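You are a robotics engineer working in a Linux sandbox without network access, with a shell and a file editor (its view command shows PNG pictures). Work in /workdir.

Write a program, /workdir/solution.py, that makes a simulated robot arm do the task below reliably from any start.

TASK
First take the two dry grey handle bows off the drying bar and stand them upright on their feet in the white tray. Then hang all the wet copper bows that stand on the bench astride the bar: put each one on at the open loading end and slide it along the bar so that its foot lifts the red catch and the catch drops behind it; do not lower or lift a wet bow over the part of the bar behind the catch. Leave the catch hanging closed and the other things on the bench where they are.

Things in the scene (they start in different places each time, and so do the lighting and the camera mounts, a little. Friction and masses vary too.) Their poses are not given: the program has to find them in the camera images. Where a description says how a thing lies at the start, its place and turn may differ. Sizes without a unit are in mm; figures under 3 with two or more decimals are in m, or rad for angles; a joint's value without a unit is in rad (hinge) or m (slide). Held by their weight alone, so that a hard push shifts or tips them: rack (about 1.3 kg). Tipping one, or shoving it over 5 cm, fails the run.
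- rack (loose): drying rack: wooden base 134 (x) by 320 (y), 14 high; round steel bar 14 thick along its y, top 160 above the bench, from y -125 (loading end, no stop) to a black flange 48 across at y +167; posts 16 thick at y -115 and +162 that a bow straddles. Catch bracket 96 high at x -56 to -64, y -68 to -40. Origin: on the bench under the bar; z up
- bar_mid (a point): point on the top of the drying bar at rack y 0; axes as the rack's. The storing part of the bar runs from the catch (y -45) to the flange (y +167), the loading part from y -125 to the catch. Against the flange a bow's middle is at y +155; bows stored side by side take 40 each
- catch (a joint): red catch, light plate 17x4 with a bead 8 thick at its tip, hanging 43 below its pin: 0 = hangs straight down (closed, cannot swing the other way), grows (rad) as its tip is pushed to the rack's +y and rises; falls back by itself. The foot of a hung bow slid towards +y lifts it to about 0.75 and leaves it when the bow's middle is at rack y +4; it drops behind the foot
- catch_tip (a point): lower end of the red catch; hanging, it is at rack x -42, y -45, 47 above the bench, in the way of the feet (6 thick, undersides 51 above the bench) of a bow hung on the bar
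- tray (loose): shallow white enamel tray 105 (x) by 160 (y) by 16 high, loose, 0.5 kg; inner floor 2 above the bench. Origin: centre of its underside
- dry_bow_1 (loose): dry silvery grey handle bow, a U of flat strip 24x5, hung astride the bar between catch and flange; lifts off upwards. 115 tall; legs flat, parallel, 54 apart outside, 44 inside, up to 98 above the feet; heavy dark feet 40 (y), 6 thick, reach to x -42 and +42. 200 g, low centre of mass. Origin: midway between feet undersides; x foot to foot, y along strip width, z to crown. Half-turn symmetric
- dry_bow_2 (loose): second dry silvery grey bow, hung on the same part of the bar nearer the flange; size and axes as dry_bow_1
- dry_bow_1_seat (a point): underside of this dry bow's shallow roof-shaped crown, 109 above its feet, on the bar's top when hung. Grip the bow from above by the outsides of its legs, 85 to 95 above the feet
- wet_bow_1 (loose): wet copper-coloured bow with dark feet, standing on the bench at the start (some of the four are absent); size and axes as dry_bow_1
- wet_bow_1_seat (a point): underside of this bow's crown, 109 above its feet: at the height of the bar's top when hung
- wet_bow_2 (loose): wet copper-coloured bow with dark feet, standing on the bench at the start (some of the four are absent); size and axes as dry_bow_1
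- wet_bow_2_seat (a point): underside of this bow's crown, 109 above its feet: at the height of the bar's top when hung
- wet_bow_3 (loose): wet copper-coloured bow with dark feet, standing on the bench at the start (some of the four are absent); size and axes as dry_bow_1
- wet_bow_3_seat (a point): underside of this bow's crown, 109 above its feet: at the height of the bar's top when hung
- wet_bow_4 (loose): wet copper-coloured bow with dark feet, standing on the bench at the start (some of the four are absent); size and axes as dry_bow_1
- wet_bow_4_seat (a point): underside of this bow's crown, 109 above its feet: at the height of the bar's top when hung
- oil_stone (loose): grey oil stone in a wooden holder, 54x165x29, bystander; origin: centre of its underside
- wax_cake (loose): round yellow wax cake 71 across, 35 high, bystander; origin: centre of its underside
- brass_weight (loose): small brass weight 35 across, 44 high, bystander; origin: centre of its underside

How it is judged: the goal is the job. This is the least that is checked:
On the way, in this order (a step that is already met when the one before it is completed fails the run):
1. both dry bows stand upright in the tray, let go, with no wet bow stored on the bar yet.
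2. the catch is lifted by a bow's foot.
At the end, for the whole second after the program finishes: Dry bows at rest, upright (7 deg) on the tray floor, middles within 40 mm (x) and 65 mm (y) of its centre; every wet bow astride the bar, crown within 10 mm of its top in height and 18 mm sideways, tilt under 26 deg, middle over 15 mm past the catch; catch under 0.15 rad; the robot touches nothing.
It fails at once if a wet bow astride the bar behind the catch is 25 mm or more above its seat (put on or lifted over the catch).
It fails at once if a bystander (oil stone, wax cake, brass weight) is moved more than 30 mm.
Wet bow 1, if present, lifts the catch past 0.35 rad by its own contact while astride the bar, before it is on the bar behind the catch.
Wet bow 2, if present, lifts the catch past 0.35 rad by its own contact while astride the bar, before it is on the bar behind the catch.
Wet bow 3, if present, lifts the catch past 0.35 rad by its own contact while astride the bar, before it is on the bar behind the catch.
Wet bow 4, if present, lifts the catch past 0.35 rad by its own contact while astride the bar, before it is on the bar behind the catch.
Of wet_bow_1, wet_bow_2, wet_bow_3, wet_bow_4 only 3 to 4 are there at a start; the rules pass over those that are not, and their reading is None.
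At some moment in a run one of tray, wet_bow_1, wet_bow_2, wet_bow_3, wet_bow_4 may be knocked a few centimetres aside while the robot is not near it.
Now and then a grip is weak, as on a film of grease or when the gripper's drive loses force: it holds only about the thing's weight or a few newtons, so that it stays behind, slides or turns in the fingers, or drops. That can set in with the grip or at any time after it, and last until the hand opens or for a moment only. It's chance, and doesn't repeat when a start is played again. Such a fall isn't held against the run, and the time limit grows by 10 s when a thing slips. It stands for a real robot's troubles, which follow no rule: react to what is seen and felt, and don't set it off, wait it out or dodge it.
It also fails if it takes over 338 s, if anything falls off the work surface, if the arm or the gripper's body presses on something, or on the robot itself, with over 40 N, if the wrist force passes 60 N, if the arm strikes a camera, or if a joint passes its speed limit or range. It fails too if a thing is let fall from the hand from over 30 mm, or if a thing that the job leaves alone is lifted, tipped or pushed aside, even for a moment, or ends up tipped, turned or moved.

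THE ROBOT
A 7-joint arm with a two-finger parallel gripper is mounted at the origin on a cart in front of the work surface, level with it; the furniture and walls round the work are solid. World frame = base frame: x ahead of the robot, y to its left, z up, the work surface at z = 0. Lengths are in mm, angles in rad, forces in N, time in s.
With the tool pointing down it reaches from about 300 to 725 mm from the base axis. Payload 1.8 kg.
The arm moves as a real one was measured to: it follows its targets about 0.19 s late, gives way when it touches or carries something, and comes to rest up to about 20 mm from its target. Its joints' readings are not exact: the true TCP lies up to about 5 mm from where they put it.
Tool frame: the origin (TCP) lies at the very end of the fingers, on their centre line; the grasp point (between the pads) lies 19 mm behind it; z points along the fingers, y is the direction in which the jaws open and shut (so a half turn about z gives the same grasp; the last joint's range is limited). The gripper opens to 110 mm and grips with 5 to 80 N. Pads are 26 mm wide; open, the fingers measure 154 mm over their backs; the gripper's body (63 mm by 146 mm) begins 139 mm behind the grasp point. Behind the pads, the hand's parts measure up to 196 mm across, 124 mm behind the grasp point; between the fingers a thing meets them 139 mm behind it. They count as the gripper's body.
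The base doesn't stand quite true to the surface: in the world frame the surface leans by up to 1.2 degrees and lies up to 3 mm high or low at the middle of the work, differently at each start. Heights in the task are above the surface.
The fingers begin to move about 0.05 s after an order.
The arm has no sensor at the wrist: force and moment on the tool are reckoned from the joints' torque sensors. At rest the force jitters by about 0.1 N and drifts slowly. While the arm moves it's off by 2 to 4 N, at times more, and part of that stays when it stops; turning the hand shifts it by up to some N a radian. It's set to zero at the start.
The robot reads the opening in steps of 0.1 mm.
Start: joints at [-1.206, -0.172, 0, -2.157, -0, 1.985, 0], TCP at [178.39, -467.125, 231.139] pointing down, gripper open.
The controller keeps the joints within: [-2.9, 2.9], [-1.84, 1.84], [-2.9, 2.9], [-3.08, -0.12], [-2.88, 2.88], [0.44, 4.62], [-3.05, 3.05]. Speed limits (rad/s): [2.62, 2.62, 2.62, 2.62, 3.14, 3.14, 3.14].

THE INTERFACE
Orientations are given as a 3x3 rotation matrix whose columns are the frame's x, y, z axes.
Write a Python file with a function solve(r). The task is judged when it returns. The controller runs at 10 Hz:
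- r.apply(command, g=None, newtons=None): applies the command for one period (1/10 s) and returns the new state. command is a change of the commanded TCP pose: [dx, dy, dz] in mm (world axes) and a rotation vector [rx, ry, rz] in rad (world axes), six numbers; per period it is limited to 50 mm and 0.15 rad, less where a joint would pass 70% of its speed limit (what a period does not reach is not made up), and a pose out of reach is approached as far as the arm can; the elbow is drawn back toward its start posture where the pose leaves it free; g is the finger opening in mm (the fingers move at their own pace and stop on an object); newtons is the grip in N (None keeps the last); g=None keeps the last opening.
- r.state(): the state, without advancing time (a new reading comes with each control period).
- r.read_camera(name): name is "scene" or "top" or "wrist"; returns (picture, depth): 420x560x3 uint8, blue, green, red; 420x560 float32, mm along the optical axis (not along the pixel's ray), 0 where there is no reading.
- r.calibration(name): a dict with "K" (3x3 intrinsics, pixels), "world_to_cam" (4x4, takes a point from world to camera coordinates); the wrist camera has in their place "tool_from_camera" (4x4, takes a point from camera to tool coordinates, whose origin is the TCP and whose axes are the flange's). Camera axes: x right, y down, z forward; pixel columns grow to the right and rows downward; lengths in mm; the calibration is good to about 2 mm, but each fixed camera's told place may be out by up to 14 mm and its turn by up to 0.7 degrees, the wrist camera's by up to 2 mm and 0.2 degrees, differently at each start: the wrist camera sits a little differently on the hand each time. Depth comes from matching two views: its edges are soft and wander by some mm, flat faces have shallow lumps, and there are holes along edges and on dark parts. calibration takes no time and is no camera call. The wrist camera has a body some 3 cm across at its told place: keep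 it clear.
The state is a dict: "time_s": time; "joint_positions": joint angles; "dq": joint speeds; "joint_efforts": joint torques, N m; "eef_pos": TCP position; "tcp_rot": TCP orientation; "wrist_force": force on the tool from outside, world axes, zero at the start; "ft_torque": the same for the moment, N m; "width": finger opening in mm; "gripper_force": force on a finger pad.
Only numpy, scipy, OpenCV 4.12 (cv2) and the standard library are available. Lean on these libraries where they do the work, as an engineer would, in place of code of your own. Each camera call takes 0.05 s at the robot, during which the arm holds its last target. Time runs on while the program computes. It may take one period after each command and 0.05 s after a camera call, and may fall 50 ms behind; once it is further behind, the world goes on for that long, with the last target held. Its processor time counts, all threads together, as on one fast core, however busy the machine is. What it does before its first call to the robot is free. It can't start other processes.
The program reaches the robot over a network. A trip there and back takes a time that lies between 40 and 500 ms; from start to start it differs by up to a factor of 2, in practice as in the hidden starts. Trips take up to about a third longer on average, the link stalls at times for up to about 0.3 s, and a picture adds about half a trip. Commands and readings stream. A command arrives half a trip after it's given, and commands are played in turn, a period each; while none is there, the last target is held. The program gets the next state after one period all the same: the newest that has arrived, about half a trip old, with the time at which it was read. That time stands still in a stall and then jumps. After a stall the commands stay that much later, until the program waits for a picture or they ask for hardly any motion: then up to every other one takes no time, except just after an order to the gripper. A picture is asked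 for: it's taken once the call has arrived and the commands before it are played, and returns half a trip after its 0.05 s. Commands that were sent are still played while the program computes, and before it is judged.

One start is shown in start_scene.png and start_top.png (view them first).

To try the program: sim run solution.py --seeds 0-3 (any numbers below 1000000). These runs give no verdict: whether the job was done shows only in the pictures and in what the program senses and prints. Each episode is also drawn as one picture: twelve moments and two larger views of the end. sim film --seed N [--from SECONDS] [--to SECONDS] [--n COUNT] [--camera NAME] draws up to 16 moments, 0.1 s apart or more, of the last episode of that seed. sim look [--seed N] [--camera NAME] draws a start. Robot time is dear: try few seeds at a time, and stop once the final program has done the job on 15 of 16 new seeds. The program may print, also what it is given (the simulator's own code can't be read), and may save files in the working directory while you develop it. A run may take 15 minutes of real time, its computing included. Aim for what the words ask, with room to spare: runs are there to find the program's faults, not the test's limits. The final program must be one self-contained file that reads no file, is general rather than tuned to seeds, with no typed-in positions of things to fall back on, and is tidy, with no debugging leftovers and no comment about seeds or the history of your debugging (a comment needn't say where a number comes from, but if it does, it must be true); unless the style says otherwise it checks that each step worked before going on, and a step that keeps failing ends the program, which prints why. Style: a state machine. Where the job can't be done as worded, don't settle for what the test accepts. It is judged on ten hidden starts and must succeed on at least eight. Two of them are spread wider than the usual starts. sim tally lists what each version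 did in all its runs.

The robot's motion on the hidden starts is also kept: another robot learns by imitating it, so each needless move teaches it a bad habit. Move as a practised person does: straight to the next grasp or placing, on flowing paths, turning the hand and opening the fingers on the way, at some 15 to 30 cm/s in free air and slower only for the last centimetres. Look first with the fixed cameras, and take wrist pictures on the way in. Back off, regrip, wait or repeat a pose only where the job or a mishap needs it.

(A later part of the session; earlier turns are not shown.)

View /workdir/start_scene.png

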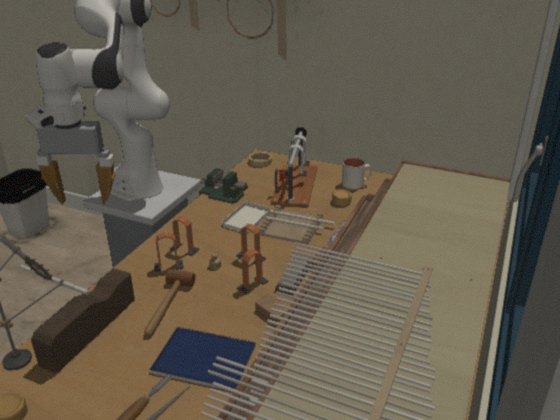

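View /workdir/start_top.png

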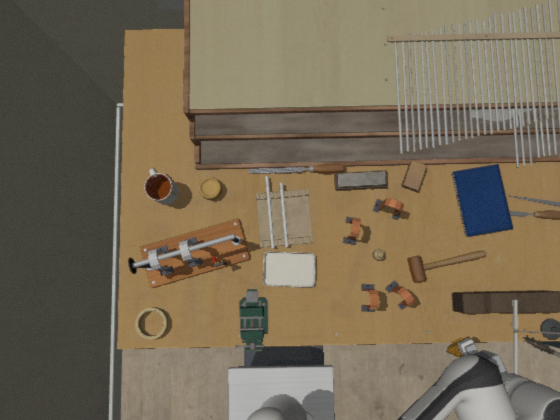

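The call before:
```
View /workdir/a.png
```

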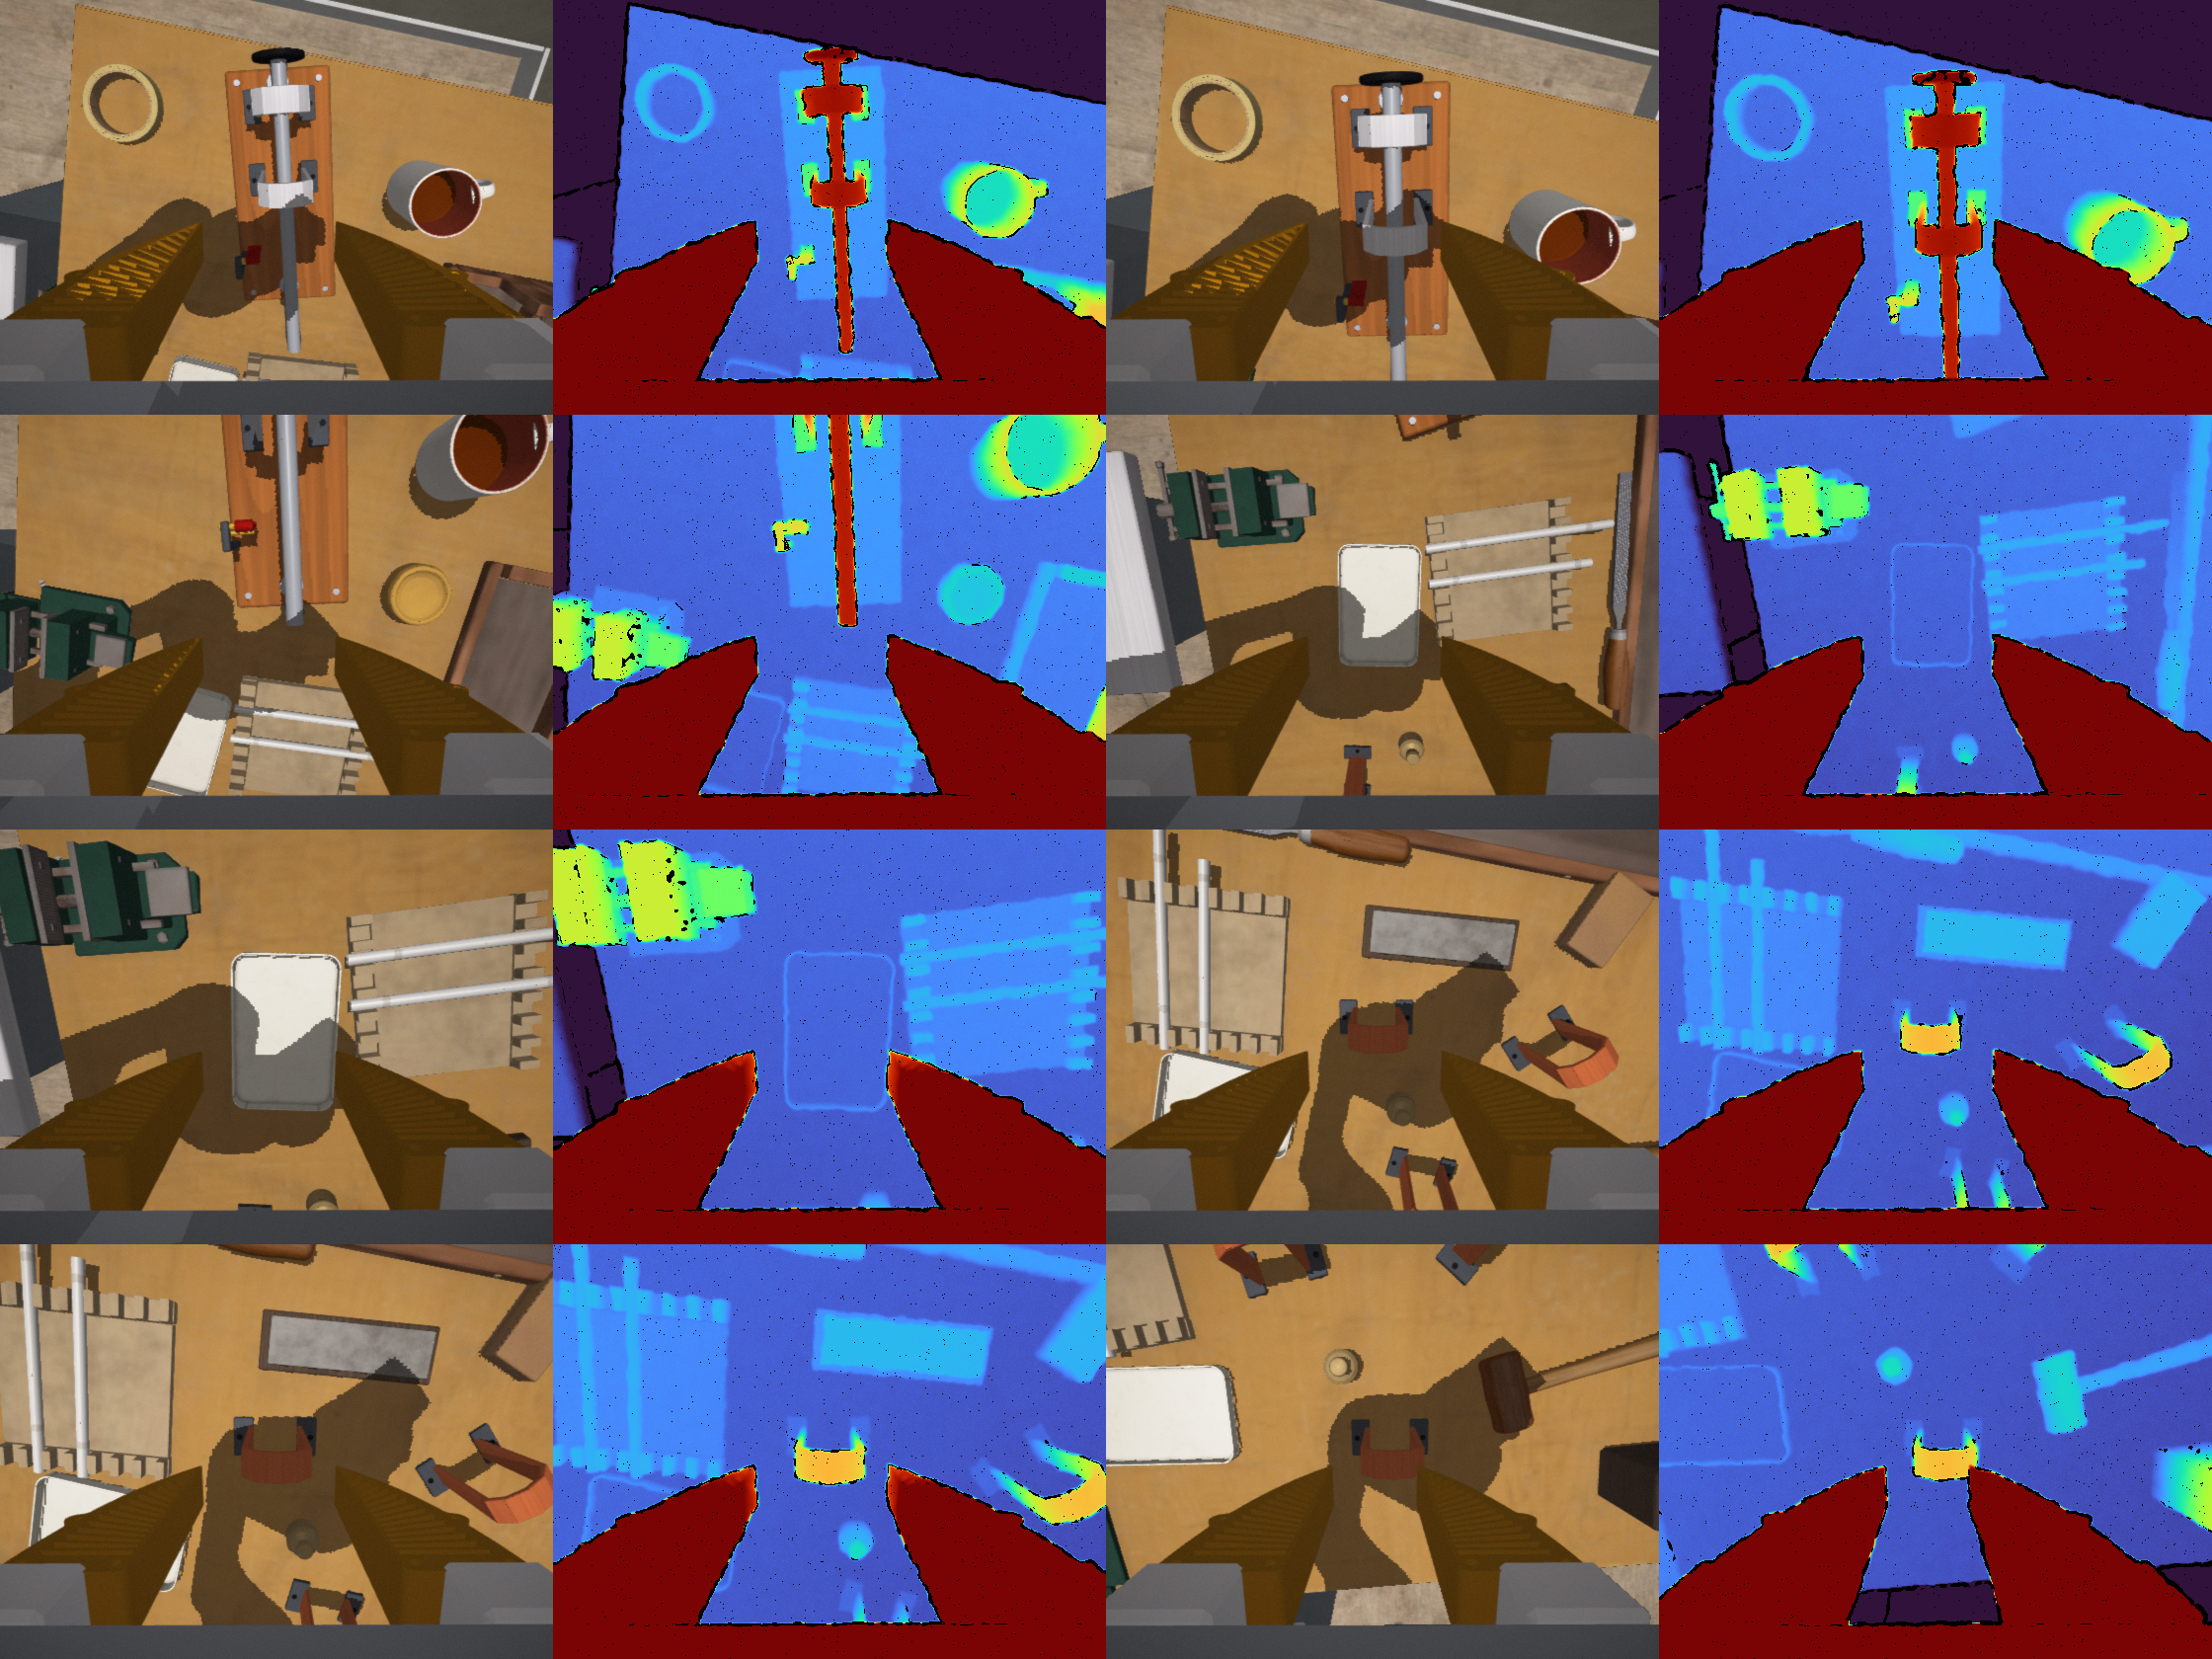

